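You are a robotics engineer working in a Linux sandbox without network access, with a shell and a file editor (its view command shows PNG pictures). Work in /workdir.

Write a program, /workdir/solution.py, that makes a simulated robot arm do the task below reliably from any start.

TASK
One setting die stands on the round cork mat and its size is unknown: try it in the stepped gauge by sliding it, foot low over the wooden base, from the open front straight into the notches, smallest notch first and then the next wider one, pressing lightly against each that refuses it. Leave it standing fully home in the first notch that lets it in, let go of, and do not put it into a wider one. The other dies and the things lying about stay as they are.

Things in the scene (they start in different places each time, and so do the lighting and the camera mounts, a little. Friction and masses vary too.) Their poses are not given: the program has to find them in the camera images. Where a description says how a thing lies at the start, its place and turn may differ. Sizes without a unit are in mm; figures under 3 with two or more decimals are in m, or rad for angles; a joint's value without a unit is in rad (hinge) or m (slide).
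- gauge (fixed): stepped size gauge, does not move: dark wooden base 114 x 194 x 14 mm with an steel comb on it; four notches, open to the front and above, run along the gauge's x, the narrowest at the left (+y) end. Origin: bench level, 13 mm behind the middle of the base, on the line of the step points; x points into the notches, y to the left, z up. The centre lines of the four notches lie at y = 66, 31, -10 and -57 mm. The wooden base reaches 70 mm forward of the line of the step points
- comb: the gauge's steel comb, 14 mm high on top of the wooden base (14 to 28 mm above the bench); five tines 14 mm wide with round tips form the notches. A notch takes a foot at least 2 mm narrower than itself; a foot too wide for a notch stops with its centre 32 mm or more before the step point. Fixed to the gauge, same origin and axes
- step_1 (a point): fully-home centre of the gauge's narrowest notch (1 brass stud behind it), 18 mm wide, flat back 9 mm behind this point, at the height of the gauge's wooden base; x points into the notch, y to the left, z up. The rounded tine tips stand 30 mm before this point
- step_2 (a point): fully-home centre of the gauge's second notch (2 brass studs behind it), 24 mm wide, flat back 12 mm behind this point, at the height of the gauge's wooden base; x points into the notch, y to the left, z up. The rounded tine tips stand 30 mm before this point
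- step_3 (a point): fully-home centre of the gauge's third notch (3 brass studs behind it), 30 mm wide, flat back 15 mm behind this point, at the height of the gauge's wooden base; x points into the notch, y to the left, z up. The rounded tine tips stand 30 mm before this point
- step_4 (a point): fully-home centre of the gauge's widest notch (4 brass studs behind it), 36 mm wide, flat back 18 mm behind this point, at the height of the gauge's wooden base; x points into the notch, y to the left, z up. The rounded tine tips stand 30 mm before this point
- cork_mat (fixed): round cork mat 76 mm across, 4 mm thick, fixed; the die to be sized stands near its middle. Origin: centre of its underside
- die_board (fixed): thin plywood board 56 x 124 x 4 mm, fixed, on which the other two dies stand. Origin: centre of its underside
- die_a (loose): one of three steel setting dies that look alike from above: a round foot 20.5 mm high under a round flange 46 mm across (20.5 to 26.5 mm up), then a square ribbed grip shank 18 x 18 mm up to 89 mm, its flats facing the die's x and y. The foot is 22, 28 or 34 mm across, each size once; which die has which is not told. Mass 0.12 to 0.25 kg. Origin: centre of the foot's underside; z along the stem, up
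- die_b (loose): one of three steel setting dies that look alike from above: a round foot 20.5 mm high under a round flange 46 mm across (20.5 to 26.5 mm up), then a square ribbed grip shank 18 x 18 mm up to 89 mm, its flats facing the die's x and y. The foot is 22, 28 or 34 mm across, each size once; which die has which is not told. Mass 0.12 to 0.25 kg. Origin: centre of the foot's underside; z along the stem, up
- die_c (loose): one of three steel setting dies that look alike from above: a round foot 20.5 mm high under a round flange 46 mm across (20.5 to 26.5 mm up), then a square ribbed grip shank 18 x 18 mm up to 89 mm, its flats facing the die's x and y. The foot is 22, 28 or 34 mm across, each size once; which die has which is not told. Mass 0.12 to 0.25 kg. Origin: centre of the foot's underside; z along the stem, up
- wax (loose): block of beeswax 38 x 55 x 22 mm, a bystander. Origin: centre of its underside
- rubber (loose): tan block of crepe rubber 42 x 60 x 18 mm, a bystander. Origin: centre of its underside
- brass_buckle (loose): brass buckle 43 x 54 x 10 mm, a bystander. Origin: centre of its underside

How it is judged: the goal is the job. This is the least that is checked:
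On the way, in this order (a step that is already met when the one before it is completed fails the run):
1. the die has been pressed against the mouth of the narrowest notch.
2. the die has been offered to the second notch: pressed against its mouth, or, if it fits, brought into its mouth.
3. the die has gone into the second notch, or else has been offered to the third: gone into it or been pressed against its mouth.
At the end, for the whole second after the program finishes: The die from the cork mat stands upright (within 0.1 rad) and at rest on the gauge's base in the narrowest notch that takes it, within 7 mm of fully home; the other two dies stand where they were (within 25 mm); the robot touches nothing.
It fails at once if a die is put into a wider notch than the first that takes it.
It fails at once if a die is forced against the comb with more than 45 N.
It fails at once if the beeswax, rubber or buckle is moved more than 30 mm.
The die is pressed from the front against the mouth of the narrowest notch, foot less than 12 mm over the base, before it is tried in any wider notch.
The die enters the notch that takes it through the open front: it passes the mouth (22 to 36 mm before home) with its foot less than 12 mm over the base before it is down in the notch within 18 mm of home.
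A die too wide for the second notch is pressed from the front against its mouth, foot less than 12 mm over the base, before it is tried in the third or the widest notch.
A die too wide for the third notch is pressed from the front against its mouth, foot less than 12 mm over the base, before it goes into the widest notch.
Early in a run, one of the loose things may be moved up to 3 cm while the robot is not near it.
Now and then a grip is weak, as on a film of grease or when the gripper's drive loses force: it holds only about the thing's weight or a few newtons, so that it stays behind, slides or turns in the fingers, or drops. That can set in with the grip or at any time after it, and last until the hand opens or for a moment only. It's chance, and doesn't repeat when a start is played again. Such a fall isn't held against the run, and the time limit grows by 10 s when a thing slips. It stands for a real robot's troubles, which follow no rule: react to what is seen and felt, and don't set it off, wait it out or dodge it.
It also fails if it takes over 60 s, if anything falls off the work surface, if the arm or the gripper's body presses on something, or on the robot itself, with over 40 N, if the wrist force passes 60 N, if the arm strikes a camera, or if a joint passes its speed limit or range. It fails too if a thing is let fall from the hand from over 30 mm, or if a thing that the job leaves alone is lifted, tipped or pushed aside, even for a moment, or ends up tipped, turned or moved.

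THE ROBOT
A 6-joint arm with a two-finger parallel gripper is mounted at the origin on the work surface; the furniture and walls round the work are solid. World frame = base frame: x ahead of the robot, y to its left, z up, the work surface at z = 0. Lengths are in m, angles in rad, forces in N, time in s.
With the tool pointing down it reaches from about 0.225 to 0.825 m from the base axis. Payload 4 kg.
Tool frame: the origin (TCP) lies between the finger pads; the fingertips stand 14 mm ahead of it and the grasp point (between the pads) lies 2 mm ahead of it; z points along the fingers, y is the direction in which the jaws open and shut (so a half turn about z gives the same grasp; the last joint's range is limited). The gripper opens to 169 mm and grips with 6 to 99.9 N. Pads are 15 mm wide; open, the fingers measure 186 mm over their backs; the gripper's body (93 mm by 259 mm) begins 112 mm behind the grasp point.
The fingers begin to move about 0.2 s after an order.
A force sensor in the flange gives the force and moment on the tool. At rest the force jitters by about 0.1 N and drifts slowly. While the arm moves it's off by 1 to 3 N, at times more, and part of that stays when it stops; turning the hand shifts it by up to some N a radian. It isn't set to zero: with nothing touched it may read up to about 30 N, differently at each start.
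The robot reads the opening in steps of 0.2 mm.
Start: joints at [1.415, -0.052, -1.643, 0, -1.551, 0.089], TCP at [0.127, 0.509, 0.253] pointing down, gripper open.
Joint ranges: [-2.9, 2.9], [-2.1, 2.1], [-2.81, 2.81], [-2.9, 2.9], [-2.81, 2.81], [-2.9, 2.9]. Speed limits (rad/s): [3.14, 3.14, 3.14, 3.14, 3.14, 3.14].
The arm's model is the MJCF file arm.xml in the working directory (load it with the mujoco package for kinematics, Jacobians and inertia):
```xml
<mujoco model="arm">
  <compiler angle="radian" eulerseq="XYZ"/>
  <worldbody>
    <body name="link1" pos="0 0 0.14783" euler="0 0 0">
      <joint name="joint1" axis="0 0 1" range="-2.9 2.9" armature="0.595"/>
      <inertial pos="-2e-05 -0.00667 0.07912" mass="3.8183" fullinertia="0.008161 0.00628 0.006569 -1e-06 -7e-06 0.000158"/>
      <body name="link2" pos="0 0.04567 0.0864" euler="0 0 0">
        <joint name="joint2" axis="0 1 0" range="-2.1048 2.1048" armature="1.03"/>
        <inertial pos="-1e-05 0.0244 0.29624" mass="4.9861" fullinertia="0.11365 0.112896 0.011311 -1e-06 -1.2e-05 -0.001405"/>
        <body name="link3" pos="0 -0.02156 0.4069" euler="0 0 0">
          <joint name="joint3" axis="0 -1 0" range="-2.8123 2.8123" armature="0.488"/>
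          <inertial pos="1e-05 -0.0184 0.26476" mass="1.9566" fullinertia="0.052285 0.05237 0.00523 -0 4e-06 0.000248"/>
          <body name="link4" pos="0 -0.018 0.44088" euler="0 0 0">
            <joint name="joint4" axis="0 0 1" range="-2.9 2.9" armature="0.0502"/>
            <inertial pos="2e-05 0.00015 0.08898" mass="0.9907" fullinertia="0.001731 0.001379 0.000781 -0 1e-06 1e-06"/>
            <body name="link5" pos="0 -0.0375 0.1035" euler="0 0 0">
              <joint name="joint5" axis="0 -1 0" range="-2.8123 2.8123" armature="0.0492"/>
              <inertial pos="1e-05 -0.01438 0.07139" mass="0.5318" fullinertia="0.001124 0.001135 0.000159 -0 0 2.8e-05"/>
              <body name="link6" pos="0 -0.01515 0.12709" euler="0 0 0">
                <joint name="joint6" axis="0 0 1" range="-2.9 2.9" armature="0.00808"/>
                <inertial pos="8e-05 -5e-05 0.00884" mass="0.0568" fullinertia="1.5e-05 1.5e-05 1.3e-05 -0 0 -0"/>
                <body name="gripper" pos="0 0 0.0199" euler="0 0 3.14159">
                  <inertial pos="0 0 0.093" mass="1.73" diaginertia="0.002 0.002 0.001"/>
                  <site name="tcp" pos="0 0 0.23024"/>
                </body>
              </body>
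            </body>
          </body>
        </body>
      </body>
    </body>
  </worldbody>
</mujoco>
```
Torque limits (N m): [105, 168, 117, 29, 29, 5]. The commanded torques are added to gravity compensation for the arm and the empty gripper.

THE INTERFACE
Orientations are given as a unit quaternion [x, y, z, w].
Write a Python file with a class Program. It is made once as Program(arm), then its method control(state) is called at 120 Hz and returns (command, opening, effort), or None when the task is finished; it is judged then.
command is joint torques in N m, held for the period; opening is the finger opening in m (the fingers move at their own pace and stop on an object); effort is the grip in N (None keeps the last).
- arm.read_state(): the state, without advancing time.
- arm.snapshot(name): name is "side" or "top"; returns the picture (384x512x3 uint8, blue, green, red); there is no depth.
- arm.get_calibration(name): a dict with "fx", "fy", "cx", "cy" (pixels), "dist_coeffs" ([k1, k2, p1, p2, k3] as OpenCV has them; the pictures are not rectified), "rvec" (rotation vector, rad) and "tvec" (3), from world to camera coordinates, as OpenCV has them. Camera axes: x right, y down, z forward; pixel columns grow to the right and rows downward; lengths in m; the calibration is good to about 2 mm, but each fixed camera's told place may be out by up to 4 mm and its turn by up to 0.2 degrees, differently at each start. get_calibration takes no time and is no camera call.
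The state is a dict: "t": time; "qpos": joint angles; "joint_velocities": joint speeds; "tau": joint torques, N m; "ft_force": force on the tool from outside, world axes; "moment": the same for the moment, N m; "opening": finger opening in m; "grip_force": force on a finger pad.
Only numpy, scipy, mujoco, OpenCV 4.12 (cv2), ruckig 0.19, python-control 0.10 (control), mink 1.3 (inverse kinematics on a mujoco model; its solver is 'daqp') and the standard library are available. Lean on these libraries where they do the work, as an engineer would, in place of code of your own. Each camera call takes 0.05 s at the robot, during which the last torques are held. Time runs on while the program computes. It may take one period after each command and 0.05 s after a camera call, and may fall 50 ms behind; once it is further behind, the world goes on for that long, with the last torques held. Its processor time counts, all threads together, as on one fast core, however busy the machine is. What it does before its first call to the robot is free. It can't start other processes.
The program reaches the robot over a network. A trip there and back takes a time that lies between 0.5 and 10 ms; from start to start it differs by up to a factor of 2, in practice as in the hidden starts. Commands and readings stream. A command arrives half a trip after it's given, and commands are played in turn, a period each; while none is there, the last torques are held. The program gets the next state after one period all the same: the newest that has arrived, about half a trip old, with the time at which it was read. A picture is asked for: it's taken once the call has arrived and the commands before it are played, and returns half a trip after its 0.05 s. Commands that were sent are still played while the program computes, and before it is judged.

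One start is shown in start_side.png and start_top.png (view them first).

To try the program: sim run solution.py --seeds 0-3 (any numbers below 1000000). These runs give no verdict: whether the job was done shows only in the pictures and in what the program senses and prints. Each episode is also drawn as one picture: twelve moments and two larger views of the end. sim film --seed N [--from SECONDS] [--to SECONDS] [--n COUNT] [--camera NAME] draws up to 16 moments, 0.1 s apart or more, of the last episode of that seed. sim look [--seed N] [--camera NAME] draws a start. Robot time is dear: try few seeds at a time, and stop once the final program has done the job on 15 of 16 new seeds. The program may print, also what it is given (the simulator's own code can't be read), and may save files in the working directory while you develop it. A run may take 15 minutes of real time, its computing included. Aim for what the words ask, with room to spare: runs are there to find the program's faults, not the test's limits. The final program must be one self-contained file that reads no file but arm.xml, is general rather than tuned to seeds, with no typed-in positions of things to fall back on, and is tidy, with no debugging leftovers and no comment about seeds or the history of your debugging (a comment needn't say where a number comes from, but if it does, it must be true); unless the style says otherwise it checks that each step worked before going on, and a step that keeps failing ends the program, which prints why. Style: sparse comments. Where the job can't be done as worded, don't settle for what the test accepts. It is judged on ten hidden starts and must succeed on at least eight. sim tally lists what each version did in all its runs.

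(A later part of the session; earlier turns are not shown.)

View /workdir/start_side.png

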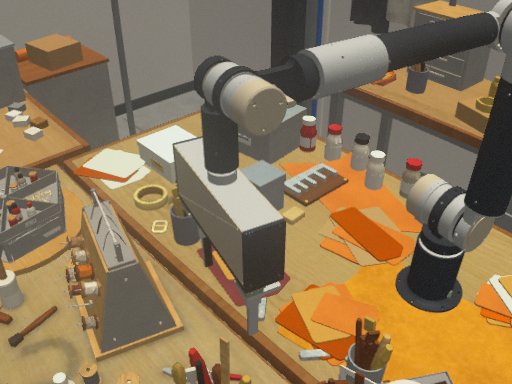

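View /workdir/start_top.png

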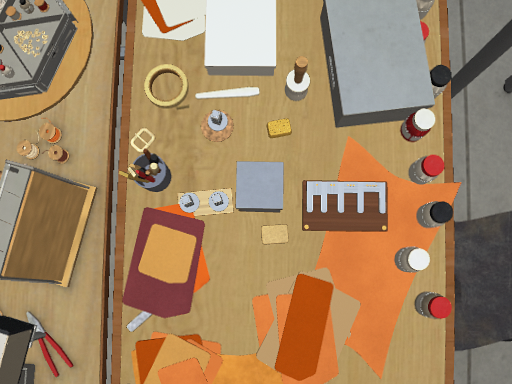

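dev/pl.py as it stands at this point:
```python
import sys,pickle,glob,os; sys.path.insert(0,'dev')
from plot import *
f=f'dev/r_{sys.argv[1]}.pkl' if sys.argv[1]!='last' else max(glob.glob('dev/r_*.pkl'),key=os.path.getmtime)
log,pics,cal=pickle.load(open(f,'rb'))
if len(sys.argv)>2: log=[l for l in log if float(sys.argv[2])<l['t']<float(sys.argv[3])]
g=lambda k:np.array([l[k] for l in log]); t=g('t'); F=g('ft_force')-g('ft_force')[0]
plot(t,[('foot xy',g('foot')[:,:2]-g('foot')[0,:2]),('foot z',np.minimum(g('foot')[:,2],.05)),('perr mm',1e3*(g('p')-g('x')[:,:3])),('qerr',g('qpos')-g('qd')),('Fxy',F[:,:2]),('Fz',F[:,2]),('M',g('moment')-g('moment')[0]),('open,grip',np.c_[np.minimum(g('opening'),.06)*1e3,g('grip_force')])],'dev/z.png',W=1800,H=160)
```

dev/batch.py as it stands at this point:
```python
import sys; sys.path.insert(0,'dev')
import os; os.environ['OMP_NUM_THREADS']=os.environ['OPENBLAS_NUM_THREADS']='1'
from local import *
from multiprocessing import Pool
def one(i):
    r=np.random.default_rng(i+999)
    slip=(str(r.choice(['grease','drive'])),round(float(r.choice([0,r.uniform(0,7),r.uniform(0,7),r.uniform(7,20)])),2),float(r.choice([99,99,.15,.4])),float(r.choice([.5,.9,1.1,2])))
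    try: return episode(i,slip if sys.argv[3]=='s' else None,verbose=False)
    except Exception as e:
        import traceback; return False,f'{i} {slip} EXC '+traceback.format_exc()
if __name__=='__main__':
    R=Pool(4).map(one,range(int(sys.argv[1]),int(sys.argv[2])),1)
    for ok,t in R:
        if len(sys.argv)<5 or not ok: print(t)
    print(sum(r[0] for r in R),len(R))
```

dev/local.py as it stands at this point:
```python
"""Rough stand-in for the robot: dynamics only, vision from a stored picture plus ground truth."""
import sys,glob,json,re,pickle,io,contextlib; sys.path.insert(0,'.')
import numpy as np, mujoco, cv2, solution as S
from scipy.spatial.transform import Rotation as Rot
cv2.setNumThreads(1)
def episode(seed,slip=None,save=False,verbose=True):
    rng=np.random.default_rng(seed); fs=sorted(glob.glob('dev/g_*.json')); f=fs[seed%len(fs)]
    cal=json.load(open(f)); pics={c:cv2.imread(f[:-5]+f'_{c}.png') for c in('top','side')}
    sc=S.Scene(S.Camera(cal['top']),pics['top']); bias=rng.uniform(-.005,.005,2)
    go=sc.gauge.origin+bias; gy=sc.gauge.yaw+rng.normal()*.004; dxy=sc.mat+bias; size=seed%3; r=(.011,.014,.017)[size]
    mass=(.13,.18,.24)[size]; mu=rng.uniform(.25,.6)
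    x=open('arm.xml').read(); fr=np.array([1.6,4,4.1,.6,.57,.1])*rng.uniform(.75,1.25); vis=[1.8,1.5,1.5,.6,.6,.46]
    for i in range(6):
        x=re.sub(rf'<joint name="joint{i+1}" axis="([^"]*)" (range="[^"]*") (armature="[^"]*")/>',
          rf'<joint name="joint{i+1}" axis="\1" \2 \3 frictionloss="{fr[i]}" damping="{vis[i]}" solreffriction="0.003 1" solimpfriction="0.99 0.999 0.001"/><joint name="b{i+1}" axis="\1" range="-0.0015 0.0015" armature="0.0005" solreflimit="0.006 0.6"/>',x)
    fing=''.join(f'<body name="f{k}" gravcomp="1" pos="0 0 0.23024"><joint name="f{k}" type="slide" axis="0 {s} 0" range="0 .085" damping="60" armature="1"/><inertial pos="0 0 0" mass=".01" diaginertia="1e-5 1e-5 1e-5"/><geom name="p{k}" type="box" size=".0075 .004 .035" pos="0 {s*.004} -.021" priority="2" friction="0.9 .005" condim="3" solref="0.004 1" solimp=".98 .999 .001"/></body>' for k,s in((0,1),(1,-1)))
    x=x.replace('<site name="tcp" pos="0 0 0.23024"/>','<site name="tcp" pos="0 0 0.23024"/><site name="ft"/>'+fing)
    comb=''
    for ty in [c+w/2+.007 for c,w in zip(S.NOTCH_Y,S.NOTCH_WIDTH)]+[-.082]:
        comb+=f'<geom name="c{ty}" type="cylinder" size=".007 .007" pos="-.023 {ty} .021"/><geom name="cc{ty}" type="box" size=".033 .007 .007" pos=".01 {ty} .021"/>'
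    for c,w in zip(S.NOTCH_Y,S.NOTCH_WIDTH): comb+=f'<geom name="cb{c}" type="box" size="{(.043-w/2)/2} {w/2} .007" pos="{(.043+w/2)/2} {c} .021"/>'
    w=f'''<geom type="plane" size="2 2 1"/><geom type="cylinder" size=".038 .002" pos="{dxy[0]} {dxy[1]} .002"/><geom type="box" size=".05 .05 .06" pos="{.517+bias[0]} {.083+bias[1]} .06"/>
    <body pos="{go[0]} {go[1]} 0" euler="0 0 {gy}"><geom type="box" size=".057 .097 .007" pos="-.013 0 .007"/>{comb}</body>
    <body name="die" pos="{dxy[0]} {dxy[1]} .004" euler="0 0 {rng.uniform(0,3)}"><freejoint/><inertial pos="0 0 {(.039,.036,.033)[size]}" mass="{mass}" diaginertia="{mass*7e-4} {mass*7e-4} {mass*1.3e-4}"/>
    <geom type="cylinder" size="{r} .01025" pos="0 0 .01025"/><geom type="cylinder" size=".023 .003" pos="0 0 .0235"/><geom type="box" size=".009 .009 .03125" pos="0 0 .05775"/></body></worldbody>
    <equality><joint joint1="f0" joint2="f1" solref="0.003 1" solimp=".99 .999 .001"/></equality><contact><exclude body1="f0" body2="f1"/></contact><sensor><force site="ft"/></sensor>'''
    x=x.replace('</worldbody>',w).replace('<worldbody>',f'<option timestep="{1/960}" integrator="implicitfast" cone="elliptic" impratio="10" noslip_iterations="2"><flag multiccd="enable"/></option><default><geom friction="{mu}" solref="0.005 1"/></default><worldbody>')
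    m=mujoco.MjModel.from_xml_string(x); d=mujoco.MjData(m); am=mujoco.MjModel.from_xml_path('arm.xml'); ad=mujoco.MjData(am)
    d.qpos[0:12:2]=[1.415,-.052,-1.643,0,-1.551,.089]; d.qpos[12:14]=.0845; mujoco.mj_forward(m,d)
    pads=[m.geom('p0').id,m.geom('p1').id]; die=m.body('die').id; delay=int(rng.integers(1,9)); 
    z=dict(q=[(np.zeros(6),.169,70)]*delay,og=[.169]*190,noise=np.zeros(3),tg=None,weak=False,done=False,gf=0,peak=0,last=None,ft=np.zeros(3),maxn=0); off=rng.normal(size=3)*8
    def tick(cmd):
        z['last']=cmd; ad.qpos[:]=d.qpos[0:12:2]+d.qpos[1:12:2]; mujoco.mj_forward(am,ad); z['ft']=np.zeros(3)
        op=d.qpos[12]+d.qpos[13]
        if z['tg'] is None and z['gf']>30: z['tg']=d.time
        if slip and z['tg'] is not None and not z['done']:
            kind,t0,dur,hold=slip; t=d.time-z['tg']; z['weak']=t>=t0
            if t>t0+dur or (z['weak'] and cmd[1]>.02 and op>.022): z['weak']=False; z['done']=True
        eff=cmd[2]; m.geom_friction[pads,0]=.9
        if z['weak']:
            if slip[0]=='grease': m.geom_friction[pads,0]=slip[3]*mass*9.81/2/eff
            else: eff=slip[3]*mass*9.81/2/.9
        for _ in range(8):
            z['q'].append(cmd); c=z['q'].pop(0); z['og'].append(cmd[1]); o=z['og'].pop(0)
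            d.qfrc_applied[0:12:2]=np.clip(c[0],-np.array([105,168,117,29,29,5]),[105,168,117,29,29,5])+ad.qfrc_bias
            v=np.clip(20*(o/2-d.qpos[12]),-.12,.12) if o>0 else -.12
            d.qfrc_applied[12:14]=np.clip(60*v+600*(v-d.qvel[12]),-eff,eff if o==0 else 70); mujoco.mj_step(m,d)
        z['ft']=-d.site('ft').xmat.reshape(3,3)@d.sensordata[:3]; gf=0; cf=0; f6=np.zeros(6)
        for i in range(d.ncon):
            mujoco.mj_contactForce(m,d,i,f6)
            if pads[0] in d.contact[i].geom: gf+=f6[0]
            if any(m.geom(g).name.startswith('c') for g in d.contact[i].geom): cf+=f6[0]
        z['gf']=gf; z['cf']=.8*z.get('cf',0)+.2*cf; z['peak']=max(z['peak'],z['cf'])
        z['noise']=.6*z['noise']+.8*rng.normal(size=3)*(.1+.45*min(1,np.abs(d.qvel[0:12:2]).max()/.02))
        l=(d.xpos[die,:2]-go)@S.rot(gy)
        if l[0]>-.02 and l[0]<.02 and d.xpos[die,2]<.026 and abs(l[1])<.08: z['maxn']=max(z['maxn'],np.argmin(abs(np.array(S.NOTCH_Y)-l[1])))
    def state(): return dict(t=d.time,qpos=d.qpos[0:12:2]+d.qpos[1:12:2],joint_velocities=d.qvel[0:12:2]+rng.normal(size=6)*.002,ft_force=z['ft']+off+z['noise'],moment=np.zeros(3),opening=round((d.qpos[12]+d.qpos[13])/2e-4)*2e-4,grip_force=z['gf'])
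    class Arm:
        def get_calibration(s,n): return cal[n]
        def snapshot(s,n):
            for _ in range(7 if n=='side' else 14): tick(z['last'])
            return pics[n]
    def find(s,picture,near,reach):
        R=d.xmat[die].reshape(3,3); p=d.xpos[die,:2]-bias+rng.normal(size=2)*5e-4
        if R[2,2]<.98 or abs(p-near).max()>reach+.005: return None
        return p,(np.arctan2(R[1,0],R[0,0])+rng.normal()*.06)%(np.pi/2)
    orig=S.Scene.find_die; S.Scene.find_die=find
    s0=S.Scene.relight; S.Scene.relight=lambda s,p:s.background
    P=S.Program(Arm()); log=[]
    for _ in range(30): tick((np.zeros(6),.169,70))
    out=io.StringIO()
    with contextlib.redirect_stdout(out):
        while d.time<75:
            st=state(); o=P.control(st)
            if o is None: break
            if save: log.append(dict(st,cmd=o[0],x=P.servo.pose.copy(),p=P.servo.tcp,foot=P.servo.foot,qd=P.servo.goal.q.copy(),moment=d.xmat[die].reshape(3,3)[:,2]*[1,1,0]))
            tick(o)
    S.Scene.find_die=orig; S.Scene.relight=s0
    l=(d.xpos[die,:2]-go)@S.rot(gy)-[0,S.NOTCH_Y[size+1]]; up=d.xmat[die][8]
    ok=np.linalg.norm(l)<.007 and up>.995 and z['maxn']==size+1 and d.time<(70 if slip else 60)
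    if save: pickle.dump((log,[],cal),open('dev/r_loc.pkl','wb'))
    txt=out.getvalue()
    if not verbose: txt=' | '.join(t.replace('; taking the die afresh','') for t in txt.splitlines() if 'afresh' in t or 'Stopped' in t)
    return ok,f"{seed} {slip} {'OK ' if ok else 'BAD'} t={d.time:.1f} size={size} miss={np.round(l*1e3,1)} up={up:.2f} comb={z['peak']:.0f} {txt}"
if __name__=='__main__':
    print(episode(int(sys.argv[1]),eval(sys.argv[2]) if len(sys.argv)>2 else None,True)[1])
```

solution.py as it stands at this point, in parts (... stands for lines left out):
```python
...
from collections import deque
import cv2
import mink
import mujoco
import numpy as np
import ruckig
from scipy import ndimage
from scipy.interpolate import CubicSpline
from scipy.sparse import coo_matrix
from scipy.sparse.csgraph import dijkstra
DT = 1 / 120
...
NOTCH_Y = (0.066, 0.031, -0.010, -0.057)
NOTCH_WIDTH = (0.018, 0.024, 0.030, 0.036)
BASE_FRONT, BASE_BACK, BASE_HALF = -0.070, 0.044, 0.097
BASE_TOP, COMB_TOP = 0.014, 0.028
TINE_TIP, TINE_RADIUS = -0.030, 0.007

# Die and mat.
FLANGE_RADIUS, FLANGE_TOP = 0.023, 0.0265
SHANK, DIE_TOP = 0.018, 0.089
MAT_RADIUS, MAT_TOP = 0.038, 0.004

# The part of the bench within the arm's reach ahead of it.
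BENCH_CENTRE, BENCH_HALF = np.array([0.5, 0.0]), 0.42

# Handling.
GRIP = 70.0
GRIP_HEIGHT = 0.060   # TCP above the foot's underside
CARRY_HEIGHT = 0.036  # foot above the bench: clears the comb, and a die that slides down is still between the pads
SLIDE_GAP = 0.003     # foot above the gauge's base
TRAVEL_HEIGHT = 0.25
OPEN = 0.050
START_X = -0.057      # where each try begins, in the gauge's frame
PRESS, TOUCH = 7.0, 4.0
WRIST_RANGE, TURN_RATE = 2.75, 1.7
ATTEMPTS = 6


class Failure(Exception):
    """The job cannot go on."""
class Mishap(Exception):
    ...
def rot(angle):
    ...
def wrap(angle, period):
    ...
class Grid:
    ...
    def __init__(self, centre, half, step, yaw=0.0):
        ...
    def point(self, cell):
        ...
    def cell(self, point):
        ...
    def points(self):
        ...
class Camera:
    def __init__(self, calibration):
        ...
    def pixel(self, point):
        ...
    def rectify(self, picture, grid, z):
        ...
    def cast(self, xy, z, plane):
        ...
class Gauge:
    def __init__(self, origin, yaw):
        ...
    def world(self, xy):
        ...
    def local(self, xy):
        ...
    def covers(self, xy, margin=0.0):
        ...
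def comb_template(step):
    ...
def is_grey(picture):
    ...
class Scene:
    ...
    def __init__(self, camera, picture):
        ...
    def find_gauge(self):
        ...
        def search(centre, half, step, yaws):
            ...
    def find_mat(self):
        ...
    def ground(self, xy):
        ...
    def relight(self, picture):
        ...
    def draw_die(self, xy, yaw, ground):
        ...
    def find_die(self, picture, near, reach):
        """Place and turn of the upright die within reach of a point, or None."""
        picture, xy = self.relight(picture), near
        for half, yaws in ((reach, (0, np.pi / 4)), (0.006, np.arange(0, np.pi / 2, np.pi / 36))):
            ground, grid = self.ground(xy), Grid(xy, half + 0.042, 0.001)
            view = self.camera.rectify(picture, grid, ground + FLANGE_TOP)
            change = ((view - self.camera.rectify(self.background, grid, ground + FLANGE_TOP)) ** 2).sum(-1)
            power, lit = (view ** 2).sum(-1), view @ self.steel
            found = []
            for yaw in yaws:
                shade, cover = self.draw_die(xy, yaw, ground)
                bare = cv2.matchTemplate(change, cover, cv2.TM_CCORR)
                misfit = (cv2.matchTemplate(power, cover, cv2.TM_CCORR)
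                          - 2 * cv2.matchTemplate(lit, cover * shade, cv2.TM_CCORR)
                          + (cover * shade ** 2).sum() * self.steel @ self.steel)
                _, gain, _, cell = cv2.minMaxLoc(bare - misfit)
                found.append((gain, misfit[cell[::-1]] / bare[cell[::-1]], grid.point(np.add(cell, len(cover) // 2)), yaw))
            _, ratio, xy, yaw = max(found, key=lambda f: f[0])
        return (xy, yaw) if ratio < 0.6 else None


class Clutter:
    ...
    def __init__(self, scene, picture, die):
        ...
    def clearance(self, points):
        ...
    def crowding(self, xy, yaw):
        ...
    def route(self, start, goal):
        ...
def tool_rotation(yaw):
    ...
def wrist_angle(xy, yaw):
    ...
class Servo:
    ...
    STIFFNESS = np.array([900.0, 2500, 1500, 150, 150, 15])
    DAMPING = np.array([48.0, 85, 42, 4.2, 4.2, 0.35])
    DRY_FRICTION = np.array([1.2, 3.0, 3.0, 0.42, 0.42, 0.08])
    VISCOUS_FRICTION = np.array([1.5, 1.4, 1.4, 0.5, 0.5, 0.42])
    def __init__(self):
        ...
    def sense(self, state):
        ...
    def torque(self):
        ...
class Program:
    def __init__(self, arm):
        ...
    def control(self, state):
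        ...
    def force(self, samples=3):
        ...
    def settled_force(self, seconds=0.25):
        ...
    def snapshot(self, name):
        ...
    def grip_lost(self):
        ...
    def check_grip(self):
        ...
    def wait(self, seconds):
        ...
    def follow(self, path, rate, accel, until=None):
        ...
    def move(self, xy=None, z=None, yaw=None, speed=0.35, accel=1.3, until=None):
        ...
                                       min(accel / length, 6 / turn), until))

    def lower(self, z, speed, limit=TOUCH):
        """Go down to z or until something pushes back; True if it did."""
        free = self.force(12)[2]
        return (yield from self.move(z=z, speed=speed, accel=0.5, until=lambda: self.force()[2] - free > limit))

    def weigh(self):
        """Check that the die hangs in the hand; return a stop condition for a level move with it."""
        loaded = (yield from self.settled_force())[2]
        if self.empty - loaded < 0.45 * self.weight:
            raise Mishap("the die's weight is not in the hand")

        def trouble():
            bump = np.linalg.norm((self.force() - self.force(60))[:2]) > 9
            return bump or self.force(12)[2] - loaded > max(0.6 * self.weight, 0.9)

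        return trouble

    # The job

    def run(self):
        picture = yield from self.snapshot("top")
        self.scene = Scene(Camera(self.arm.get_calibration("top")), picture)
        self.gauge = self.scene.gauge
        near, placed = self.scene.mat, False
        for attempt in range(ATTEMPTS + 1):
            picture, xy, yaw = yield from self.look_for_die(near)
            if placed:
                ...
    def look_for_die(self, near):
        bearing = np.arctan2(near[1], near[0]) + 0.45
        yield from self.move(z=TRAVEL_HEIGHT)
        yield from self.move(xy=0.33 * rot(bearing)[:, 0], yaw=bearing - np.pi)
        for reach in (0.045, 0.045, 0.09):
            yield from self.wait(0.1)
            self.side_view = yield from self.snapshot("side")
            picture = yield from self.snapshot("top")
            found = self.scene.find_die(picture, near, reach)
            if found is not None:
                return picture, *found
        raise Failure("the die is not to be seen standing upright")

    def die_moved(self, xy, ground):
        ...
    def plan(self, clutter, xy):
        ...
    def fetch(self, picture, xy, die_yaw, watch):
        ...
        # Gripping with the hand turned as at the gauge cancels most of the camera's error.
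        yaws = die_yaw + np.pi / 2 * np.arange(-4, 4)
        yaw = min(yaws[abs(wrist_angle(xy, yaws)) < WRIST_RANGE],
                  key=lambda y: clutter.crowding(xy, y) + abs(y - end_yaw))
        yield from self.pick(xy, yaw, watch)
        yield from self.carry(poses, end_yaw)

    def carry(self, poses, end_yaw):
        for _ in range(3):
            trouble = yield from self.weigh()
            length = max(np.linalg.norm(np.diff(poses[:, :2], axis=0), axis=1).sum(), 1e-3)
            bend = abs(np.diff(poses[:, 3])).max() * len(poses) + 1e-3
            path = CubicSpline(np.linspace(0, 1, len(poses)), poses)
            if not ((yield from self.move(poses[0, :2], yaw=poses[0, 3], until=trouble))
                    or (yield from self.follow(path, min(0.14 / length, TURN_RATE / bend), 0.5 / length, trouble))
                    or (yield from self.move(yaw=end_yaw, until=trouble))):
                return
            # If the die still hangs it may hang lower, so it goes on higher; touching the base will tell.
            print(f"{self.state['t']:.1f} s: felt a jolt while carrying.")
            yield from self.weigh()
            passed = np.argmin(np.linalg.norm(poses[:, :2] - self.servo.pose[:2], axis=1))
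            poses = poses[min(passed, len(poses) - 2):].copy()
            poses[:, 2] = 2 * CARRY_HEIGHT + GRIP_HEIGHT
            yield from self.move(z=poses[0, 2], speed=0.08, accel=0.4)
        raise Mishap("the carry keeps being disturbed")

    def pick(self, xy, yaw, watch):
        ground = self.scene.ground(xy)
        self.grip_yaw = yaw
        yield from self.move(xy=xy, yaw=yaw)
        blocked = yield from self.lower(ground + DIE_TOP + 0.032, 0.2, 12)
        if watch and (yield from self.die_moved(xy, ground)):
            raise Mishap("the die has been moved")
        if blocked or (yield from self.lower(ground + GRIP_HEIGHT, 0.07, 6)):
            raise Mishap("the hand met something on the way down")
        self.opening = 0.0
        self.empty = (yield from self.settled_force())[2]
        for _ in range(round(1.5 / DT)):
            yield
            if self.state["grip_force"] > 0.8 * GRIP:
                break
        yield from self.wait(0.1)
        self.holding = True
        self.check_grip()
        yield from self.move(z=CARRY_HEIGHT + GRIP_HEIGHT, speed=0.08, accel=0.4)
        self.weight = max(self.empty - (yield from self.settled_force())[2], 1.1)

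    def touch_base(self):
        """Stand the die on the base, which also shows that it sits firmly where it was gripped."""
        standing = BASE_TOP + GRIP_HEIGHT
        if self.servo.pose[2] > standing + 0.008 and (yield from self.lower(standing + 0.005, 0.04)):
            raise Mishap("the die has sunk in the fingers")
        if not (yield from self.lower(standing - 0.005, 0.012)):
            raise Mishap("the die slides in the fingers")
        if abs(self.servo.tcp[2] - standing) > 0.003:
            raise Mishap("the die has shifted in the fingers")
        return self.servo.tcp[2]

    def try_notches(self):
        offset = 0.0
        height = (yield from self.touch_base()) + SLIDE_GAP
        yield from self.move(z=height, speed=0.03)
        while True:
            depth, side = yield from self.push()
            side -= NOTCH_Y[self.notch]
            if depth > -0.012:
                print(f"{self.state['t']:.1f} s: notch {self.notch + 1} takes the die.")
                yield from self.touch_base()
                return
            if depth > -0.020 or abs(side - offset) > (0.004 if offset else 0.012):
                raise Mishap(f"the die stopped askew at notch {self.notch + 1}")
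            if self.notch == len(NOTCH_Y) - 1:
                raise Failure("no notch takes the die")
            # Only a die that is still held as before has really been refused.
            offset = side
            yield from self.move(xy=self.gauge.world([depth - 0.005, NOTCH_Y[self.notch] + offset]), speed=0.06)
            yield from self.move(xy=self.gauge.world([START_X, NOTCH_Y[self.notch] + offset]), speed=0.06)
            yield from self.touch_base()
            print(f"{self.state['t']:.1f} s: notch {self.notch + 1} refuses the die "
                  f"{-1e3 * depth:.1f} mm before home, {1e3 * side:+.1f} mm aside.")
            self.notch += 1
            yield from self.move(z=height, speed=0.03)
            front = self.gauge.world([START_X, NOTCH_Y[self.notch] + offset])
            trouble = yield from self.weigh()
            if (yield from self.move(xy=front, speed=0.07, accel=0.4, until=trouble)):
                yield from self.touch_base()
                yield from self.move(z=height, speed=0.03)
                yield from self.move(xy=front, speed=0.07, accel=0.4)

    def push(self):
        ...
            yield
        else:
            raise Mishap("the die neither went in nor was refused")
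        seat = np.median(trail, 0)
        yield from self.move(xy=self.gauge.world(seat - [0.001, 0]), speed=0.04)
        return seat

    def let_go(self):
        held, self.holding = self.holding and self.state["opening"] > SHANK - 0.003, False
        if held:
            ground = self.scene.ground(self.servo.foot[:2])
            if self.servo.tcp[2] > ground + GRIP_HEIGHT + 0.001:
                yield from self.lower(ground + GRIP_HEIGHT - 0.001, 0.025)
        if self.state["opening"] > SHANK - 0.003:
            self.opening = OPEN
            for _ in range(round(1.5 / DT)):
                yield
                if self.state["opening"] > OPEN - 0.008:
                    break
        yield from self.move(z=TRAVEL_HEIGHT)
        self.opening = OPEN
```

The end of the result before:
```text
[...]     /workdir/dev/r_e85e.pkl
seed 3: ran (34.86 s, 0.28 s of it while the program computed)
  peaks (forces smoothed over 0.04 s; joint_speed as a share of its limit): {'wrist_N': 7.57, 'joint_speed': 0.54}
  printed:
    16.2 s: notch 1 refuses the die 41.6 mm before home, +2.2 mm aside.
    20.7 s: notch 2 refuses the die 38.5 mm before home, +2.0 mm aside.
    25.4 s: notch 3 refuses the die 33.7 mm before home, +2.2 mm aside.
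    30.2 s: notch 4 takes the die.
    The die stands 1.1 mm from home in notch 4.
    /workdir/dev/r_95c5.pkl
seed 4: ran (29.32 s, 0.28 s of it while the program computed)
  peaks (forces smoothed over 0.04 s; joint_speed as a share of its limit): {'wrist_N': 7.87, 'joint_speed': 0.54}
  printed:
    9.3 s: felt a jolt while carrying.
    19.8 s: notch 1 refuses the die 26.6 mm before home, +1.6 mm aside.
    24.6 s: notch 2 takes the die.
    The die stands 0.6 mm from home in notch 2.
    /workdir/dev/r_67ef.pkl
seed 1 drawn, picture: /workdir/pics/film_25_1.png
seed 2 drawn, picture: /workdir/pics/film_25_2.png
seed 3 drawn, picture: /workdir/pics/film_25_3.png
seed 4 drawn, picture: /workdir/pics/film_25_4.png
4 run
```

```bash
cd /workdir; python dev/local.py 50 "('drive', 3.83, 0.4, 0.9)";  python dev/local.py 37 "('grease', 5.61, 0.4, 0.9)"; python dev/pl.py loc 11.5 13.5; cp dev/z.png dev/z2.png;  python dev/local.py 12 "('grease', 3.94, 99.0, 0.5)"; python dev/pl.py loc 9.8 11.5; python -c "
import cv2,numpy as np
cv2.imwrite('dev/z2.png',np.hstack([cv2.resize(cv2.imread(f),(1000,1280),interpolation=cv2.INTER_AREA) for f in('dev/z.png','dev/z2.png')]))"; python dev/pl.py 67ef 5 14
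```

View /workdir/dev/z2.png

View /workdir/dev/z.png

```text
50 ('drive', 3.83, 0.4, 0.9) OK  t=57.6 size=2 miss=[-0.8 -0.4] up=1.00 comb=15 10.3 s: the grip gave way; taking the die afresh.
26.0 s: notch 1 refuses the die 42.4 mm before home, +2.0 mm aside.
30.2 s: the die stopped askew at notch 2; taking the die afresh.
44.0 s: notch 2 refuses the die 35.7 mm before home, -0.8 mm aside.
48.8 s: notch 3 refuses the die 30.4 mm before home, -0.8 mm aside.
53.6 s: notch 4 takes the die.
The die stands 0.7 mm from home in notch 4.

37 ('grease', 5.61, 0.4, 0.9) BAD t=15.6 size=1 miss=[ 81.6 254.7] up=-0.22 comb=0 9.9 s: felt a jolt while carrying.
12.5 s: the grip gave way; taking the die afresh.
Stopped: the die is not to be seen standing upright.

12 ('grease', 3.94, 99.0, 0.5) BAD t=13.6 size=0 miss=[ 63.2 314.3] up=-0.22 comb=0 8.8 s: felt a jolt while carrying.
10.6 s: the grip gave way; taking the die afresh.
Stopped: the die is not to be seen standing upright.

Traceback (most recent call last):
  File "/workdir/dev/pl.py", line 7, in <module>
    plot(t,[('foot xy',g('foot')[:,:2]-g('foot')[0,:2]),('foot z',np.minimum(g('foot')[:,2],.05)),('perr mm',1e3*(g('p')-g('x')[:,:3])),('qerr',g('qpos')-g('qd')),('Fxy',F[:,:2]),('Fz',F[:,2]),('M',g('moment')-g('moment')[0]),('open,grip',np.c_[np.minimum(g('opening'),.06)*1e3,g('grip_force')])],'dev/z.png',W=1800,H=160)
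    ~~~~^^^^^^^^^^^^^^^^^^^^^^^^^^^^^^^^^^^^^^^^^^^^^^^^^^^^^^^^^^^^^^^^^^^^^^^^^^^^^^^^^^^^^^^^^^^^^^^^^^^^^^^^^^^^^^^^^^^^^^^^^^^^^^^^^^^^^^^^^^^^^^^^^^^^^^^^^^^^^^^^^^^^^^^^^^^^^^^^^^^^^^^^^^^^^^^^^^^^^^^^^^^^^^^^^^^^^^^^^^^^^^^^^^^^^^^^^^^^^^^^^^^^^^^^^^^^^^^^^^^^^^^^^^^^^^^^^^^^^^^^^^^^^^^^^^^^^^^^^^^^^^^^^^^^^^^^^^
  File "/workdir/dev/plot.py", line 10, in plot
    y0=int((hi)/(hi-lo)*(H-1)); cv2.line(im,(0,y0),(W,y0),(180,)*3)
                                ~~~~~~~~^^^^^^^^^^^^^^^^^^^^^^^^^^^
cv2.error: OpenCV(4.12.0) :-1: error: (-5:Bad argument) in function 'line'
> Overload resolution failed:
>  - Can't parse 'pt1'. Sequence item with index 1 has a wrong type
>  - Can't parse 'pt1'. Sequence item with index 1 has a wrong type

Traceback (most recent call last):
  File "/workdir/dev/pl.py", line 7, in <module>
    plot(t,[('foot xy',g('foot')[:,:2]-g('foot')[0,:2]),('foot z',np.minimum(g('foot')[:,2],.05)),('perr mm',1e3*(g('p')-g('x')[:,:3])),('qerr',g('qpos')-g('qd')),('Fxy',F[:,:2]),('Fz',F[:,2]),('M',g('moment')-g('moment')[0]),('open,grip',np.c_[np.minimum(g('opening'),.06)*1e3,g('grip_force')])],'dev/z.png',W=1800,H=160)
    ~~~~^^^^^^^^^^^^^^^^^^^^^^^^^^^^^^^^^^^^^^^^^^^^^^^^^^^^^^^^^^^^^^^^^^^^^^^^^^^^^^^^^^^^^^^^^^^^^^^^^^^^^^^^^^^^^^^^^^^^^^^^^^^^^^^^^^^^^^^^^^^^^^^^^^^^^^^^^^^^^^^^^^^^^^^^^^^^^^^^^^^^^^^^^^^^^^^^^^^^^^^^^^^^^^^^^^^^^^^^^^^^^^^^^^^^^^^^^^^^^^^^^^^^^^^^^^^^^^^^^^^^^^^^^^^^^^^^^^^^^^^^^^^^^^^^^^^^^^^^^^^^^^^^^^^^^^^^^^
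  File "/workdir/dev/plot.py", line 10, in plot
    y0=int((hi)/(hi-lo)*(H-1)); cv2.line(im,(0,y0),(W,y0),(180,)*3)
                                ~~~~~~~~^^^^^^^^^^^^^^^^^^^^^^^^^^^
cv2.error: OpenCV(4.12.0) :-1: error: (-5:Bad argument) in function 'line'
> Overload resolution failed:
>  - Can't parse 'pt1'. Sequence item with index 1 has a wrong type
>  - Can't parse 'pt1'. Sequence item with index 1 has a wrong type
```

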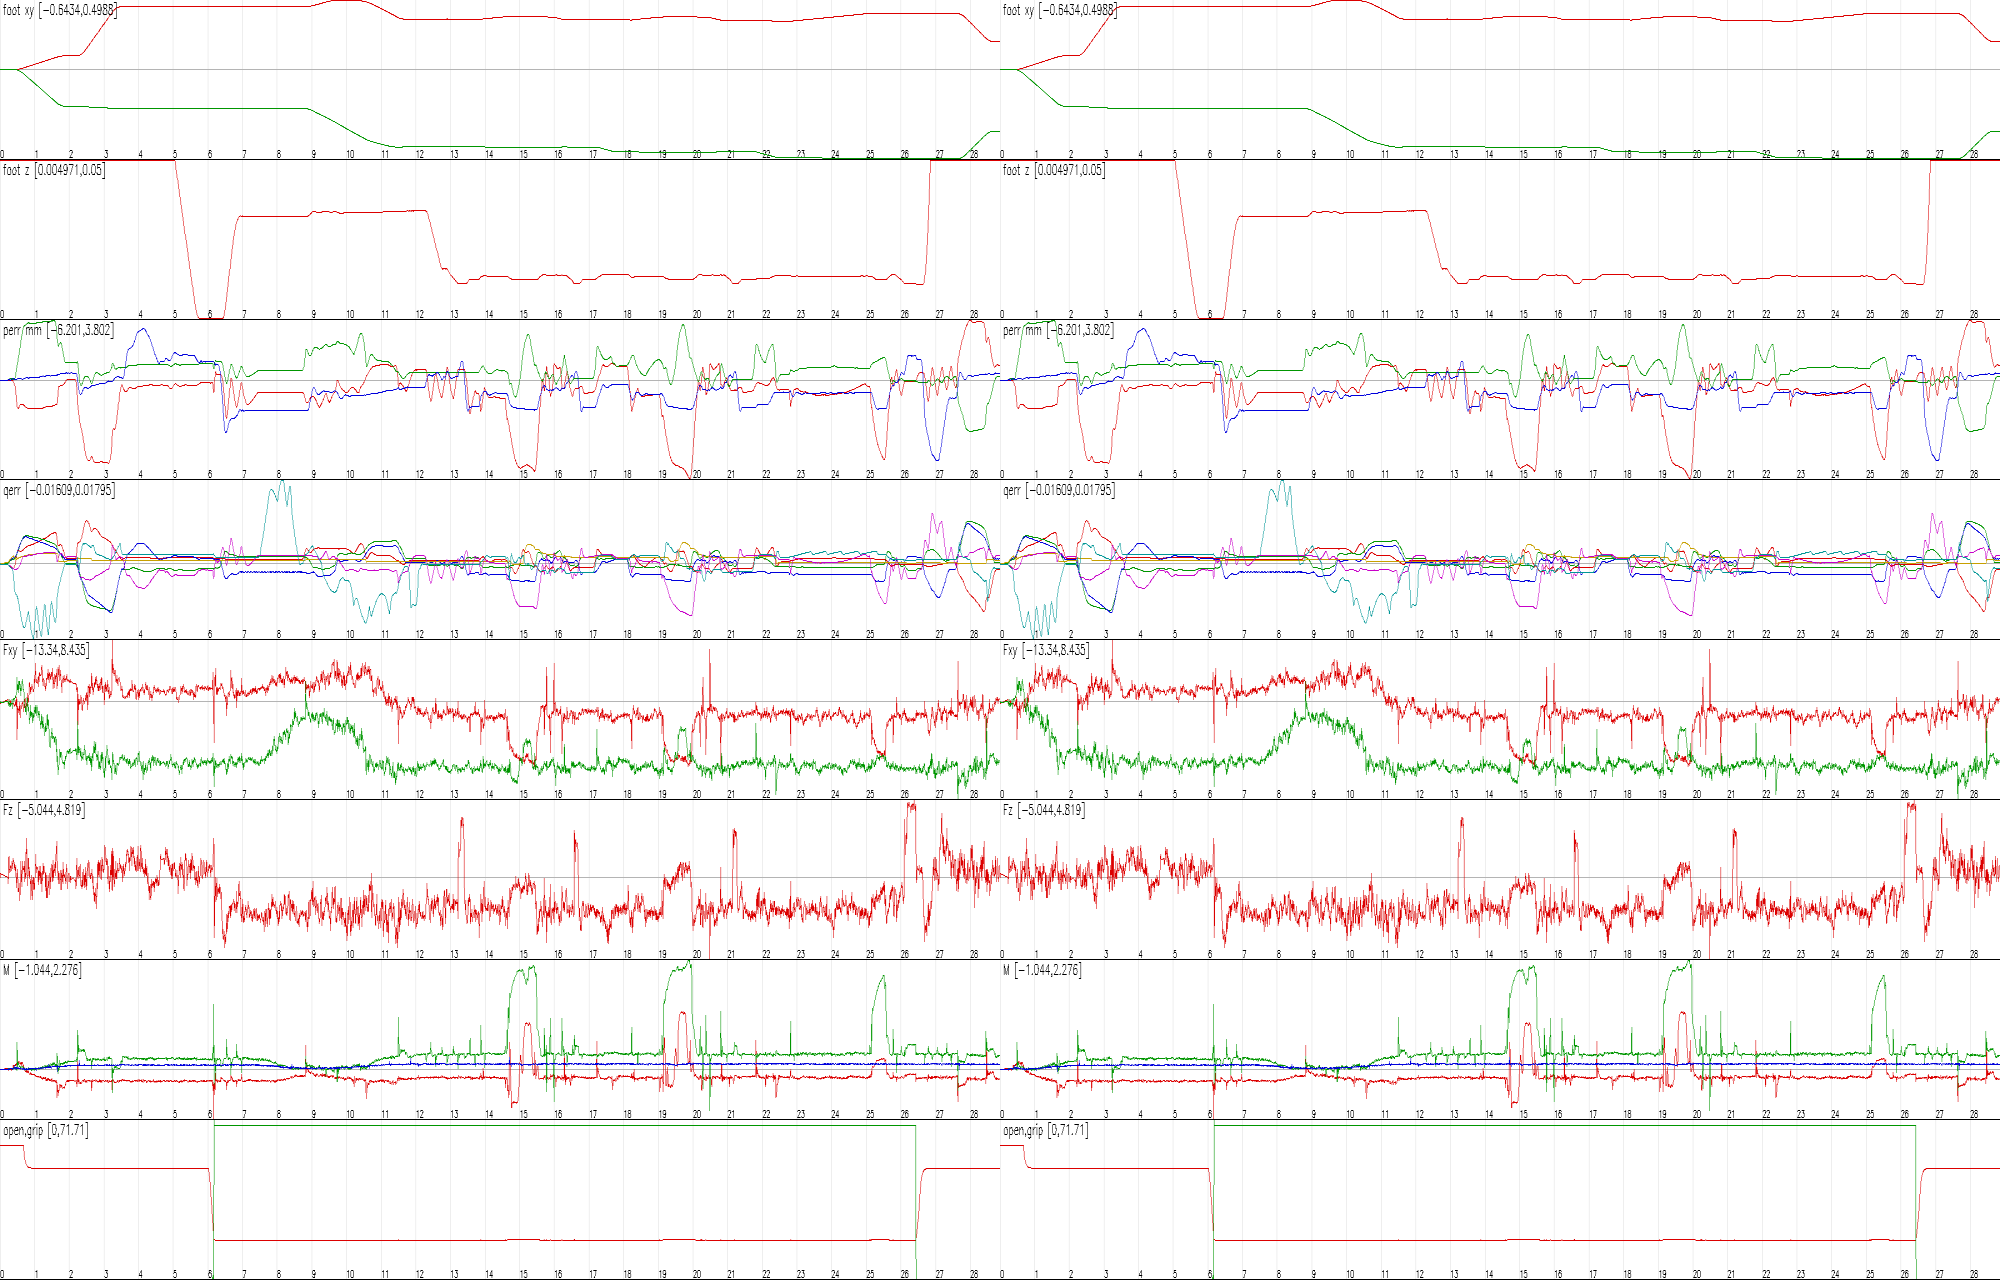

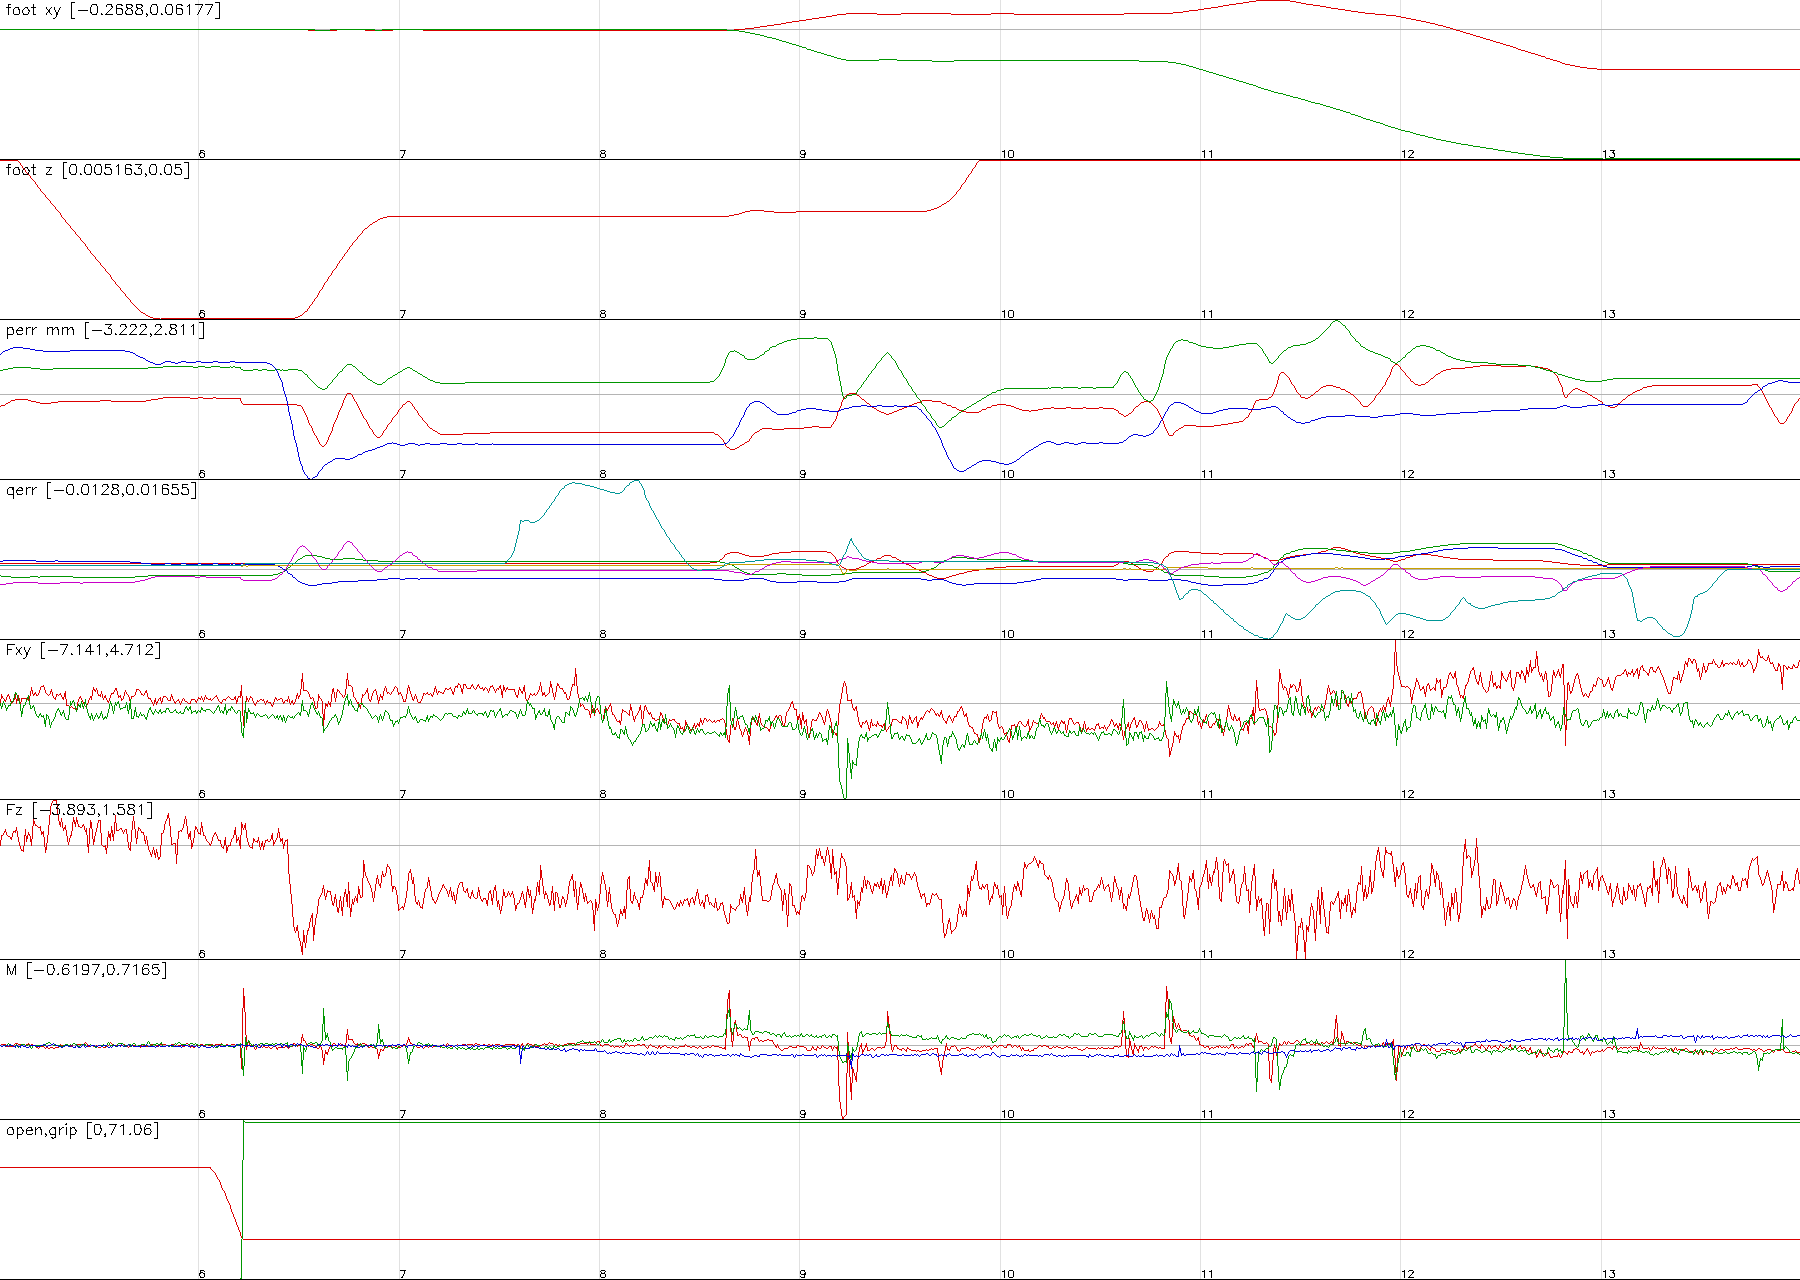

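```bash
cd /workdir; sed -i 's/y0=int((hi)\/(hi-lo)\*(H-1));/y0=int(np.clip(hi\/(hi-lo),-2,2)*(H-1));/' dev/plot.py; python - <<'E'
s=open('solution.py').read()
def rep(a,b):
    global s
    assert s.count(a)==1,a
    s=s.replace(a,b)
def span(a,b,new):
    global s
    i=s.index(a); j=s.index(b,i); s=s[:i]+new+s[j:]
rep("PRESS, TOUCH = 7.0, 4.0","PRESS, TOUCH, BUMP = 7.0, 7.0, 8.0")
span("    def weigh(","    # The job",'''    def weigh(self):
        """The vertical force with the die hanging in the hand."""
        for seconds in (0.25, 0.5):
            loaded = (yield from self.settled_force(seconds))[2]
            if self.empty - loaded > 0.5 * self.weight:
                return loaded
        raise Mishap("the die's weight is not in the hand")

    def trouble(self, loaded):
        """A stop condition for level moves: the die has bumped into something or its weight has gone."""
        def condition():
            self.bumped = np.linalg.norm((self.force() - self.force(60))[:2]) > BUMP
            return self.bumped or self.force(14)[2] - loaded > max(0.6 * self.weight, 1.0)

        return condition

''')
span("    def carry(","    def pick(",'''    def carry(self, poses, end_yaw):
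        self.bumped = False
        for _ in range(6):
            if self.bumped:
                # The die may have sunk in the fingers: go on higher, and let the touch on the base tell.
                print(f"{self.state['t']:.1f} s: the die bumped into something.")
                yield from self.move(poses[0, :2], speed=0.05)
                yield from self.weigh()
                poses[:, 2] = 2 * CARRY_HEIGHT + GRIP_HEIGHT
                yield from self.move(z=poses[0, 2], speed=0.08, accel=0.4)
            trouble = self.trouble((yield from self.weigh()))
            length = max(np.linalg.norm(np.diff(poses[:, :2], axis=0), axis=1).sum(), 1e-3)
            bend = abs(np.diff(poses[:, 3])).max() * len(poses) + 1e-3
            path = CubicSpline(np.linspace(0, 1, len(poses)), poses)
            if not ((yield from self.move(poses[0, :2], yaw=poses[0, 3], until=trouble))
                    or (yield from self.follow(path, min(0.14 / length, TURN_RATE / bend), 0.5 / length, trouble))
                    or (yield from self.move(yaw=end_yaw, until=trouble))):
                return
            reached = np.argmin(np.linalg.norm(poses[:, :2] - self.servo.foot[:2], axis=1))
            poses = poses[np.clip(reached - self.bumped, 0, len(poses) - 2):]
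        raise Mishap("the carry keeps being disturbed")

''')
span("        self.opening = 0.0\n","    def try_notches(",'''        self.opening = 0.0
        self.empty = (yield from self.settled_force(0.3))[2]
        for _ in range(round(1.5 / DT)):
            yield
            if self.state["grip_force"] > 0.8 * GRIP:
                break
        yield from self.wait(0.15)
        self.holding = True
        self.grip_height = self.servo.tcp[2] - ground
        yield from self.press_down(ground)
        yield from self.move(z=CARRY_HEIGHT + GRIP_HEIGHT, speed=0.08, accel=0.4)
        self.weight = max(self.empty - (yield from self.settled_force())[2], LIGHTEST)

    def press_down(self, ground=BASE_TOP):
        """Press the die lightly on the ground, which shows whether it sits firmly where it was gripped."""
        standing = ground + self.grip_height
        if self.servo.pose[2] > standing + 0.008:
            if (yield from self.lower(standing + 0.004, 0.04)):
                raise Mishap("the die has sunk in the fingers")
            yield from self.wait(0.05)
        if not (yield from self.lower(standing - 0.007, 0.015)) or self.servo.tcp[2] < standing - 0.002:
            raise Mishap("the die slides in the fingers")
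        if self.servo.tcp[2] > standing + 0.002:
            raise Mishap("the die has sunk in the fingers")

''')
rep("SHANK, DIE_TOP = 0.018, 0.089\n","SHANK, DIE_TOP = 0.018, 0.089\nLIGHTEST = 0.12 * 9.81\n")
rep("        height = (yield from self.touch_base()) + SLIDE_GAP\n","        yield from self.press_down()\n        height = self.servo.tcp[2] + SLIDE_GAP\n")
s=s.replace("self.touch_base()","self.press_down()")
rep("            trouble = yield from self.weigh()\n            if (yield from self.move(xy=front","            trouble = self.trouble((yield from self.settled_force())[2])\n            if (yield from self.move(xy=front")
rep("SLIDE_GAP = 0.003 ","SLIDE_GAP = 0.004 ")
span("    def let_go(","        yield from self.move(z=TRAVEL_HEIGHT)\n        self.opening = OPEN",'''    def let_go(self):
        """Stand the die down if it is still between the fingers, open without side load, and rise."""
        servo, self.holding = self.servo, False
        if self.opening == 0 and self.state["opening"] > SHANK - 0.003:
            if np.linalg.norm(servo.pose[:2] - servo.foot[:2]) > 0.002:
                yield from self.move(xy=servo.foot[:2], speed=0.04)
            standing = self.scene.ground(servo.foot[:2]) + self.grip_height
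            if servo.tcp[2] > standing + 0.001:
                yield from self.lower(standing - 0.002, 0.03, 4)
            yield from self.move(z=servo.tcp[2])
            self.opening = OPEN
            for _ in range(round(1.5 / DT)):
                yield
                if self.state["opening"] > OPEN - 0.008:
                    break
''')
open('solution.py','w').write(s)
E
sed -i 's/if not verbose: txt=/if not verbose: txt=/; s/if .afresh. in t or/if "afresh" in t or "bumped" in t or/' dev/local.py
python dev/batch.py 0 24 n; python dev/batch.py 0 160 s q
cat > dev/t3.py <<'E'
import sys,glob,pickle; sys.path.insert(0,'.')
import solution as S, numpy as np, cv2, inspect
src=open('solution.py').read().replace("        return (xy, yaw) if ratio","        print('  ratio %.2f yaw %.2f'%(ratio,yaw),end='')\n        return (xy, yaw) if ratio"); ns={}; exec(src,ns)
for f in sys.argv[1:]:
    log,pics,cal=pickle.load(open(f,'rb')); tops=[p for p in pics if p[0]=='top']; sides=[p for p in pics if p[0]=='side']
    sc=ns['Scene'](S.Camera(cal['top']),tops[0][2]); xy,yaw=sc.find_die(tops[1][2],sc.mat,.045)
    c=S.Camera(cal['side']); u,v=np.round(c.pixel([*xy,.0305])).astype(int)
    a,b=(p[2][v-11:v+10,u-10:u+11] for p in sides[:2]); sh=sides[1][2][v-11:v+10,u-8:u+13]
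    print(' ncc %.2f shifted %.2f'%tuple(cv2.matchTemplate(a,x,cv2.TM_CCOEFF_NORMED)[0,0] for x in(b,sh)),'moved',np.round((xy-sc.mat)*1e3),end='')
    near=[l for l in log if l['grip_force']>20][-1]['foot'][:2]; sc.find_die(tops[-1][2],near,.045); print(' gauge yaw %.2f'%(sc.gauge.yaw%(np.pi/2)),f)
E
python dev/t3.py dev/r_[0-9a-f][0-9a-f]??.pkl
```

```text
0 None OK  t=24.4 size=0 miss=[-0.4 -1. ] up=1.00 comb=15 
1 None OK  t=30.7 size=1 miss=[-0.8  0.6] up=1.00 comb=16 
2 None OK  t=34.1 size=2 miss=[-0.3  0.6] up=1.00 comb=20 
3 None OK  t=24.8 size=0 miss=[-0.7  0.1] up=1.00 comb=14 
4 None OK  t=30.6 size=1 miss=[-0.6  0.2] up=1.00 comb=14 
5 None OK  t=35.8 size=2 miss=[-1.4 -0.7] up=1.00 comb=27 
6 None OK  t=26.1 size=0 miss=[0.7 0.6] up=1.00 comb=16 
7 None OK  t=31.5 size=1 miss=[-0.7  0.4] up=1.00 comb=16 
8 None OK  t=34.2 size=2 miss=[-0.3  0.5] up=1.00 comb=17 
9 None OK  t=26.0 size=0 miss=[-0.1 -0.2] up=1.00 comb=15 
10 None OK  t=31.1 size=1 miss=[ 0.4 -0.2] up=1.00 comb=18 
11 None OK  t=33.7 size=2 miss=[-0.7  0.6] up=1.00 comb=23 
12 None OK  t=25.3 size=0 miss=[-0.5  1. ] up=1.00 comb=15 
13 None OK  t=31.1 size=1 miss=[-1.  -0.3] up=1.00 comb=16 
14 None OK  t=34.9 size=2 miss=[-0.6  0.1] up=1.00 comb=16 
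15 None OK  t=25.6 size=0 miss=[-0.3 -0.9] up=1.00 comb=16 
16 None OK  t=31.0 size=1 miss=[-0.8  0.6] up=1.00 comb=16 
17 None OK  t=34.8 size=2 miss=[-0.6  0.6] up=1.00 comb=17 
18 None OK  t=25.1 size=0 miss=[-0.1  0.5] up=1.00 comb=13 
19 None OK  t=28.9 size=1 miss=[-0.6  0.6] up=1.00 comb=19 
20 None OK  t=34.3 size=2 miss=[-0.7  0.8] up=1.00 comb=15 
21 None OK  t=26.5 size=0 miss=[-0.1 -0.9] up=1.00 comb=13 
22 None OK  t=30.5 size=1 miss=[-0.6  0.9] up=1.00 comb=15 
23 None OK  t=34.3 size=2 miss=[-0.2  0.3] up=1.00 comb=18 
24 24
160 160
  ratio 0.09 yaw 0.52 ncc 1.00 shifted 0.59 moved [0. 1.]  ratio 0.04 yaw 1.31 gauge yaw 1.37 dev/r_0978.pkl
  ratio 0.10 yaw 0.52 ncc 1.00 shifted 0.65 moved [1. 0.]  ratio 0.05 yaw 0.17 gauge yaw 0.18 dev/r_2d2a.pkl
  ratio 0.09 yaw 0.96 ncc 1.00 shifted 0.65 moved [0. 0.]  ratio 0.05 yaw 1.31 gauge yaw 1.40 dev/r_67ef.pkl
  ratio 0.09 yaw 0.52 ncc 1.00 shifted 0.59 moved [0. 1.]  ratio 4281.84 yaw 0.96 gauge yaw 1.37 dev/r_80ee.pkl
  ratio 0.13 yaw 0.96 ncc 1.00 shifted 0.65 moved [1. 1.]  ratio 0.05 yaw 0.00 gauge yaw 0.03 dev/r_95c5.pkl
  ratio 0.09 yaw 0.70 ncc 1.00 shifted 0.54 moved [1. 0.]  ratio 0.04 yaw 1.48 gauge yaw 1.40 dev/r_e85e.pkl
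```

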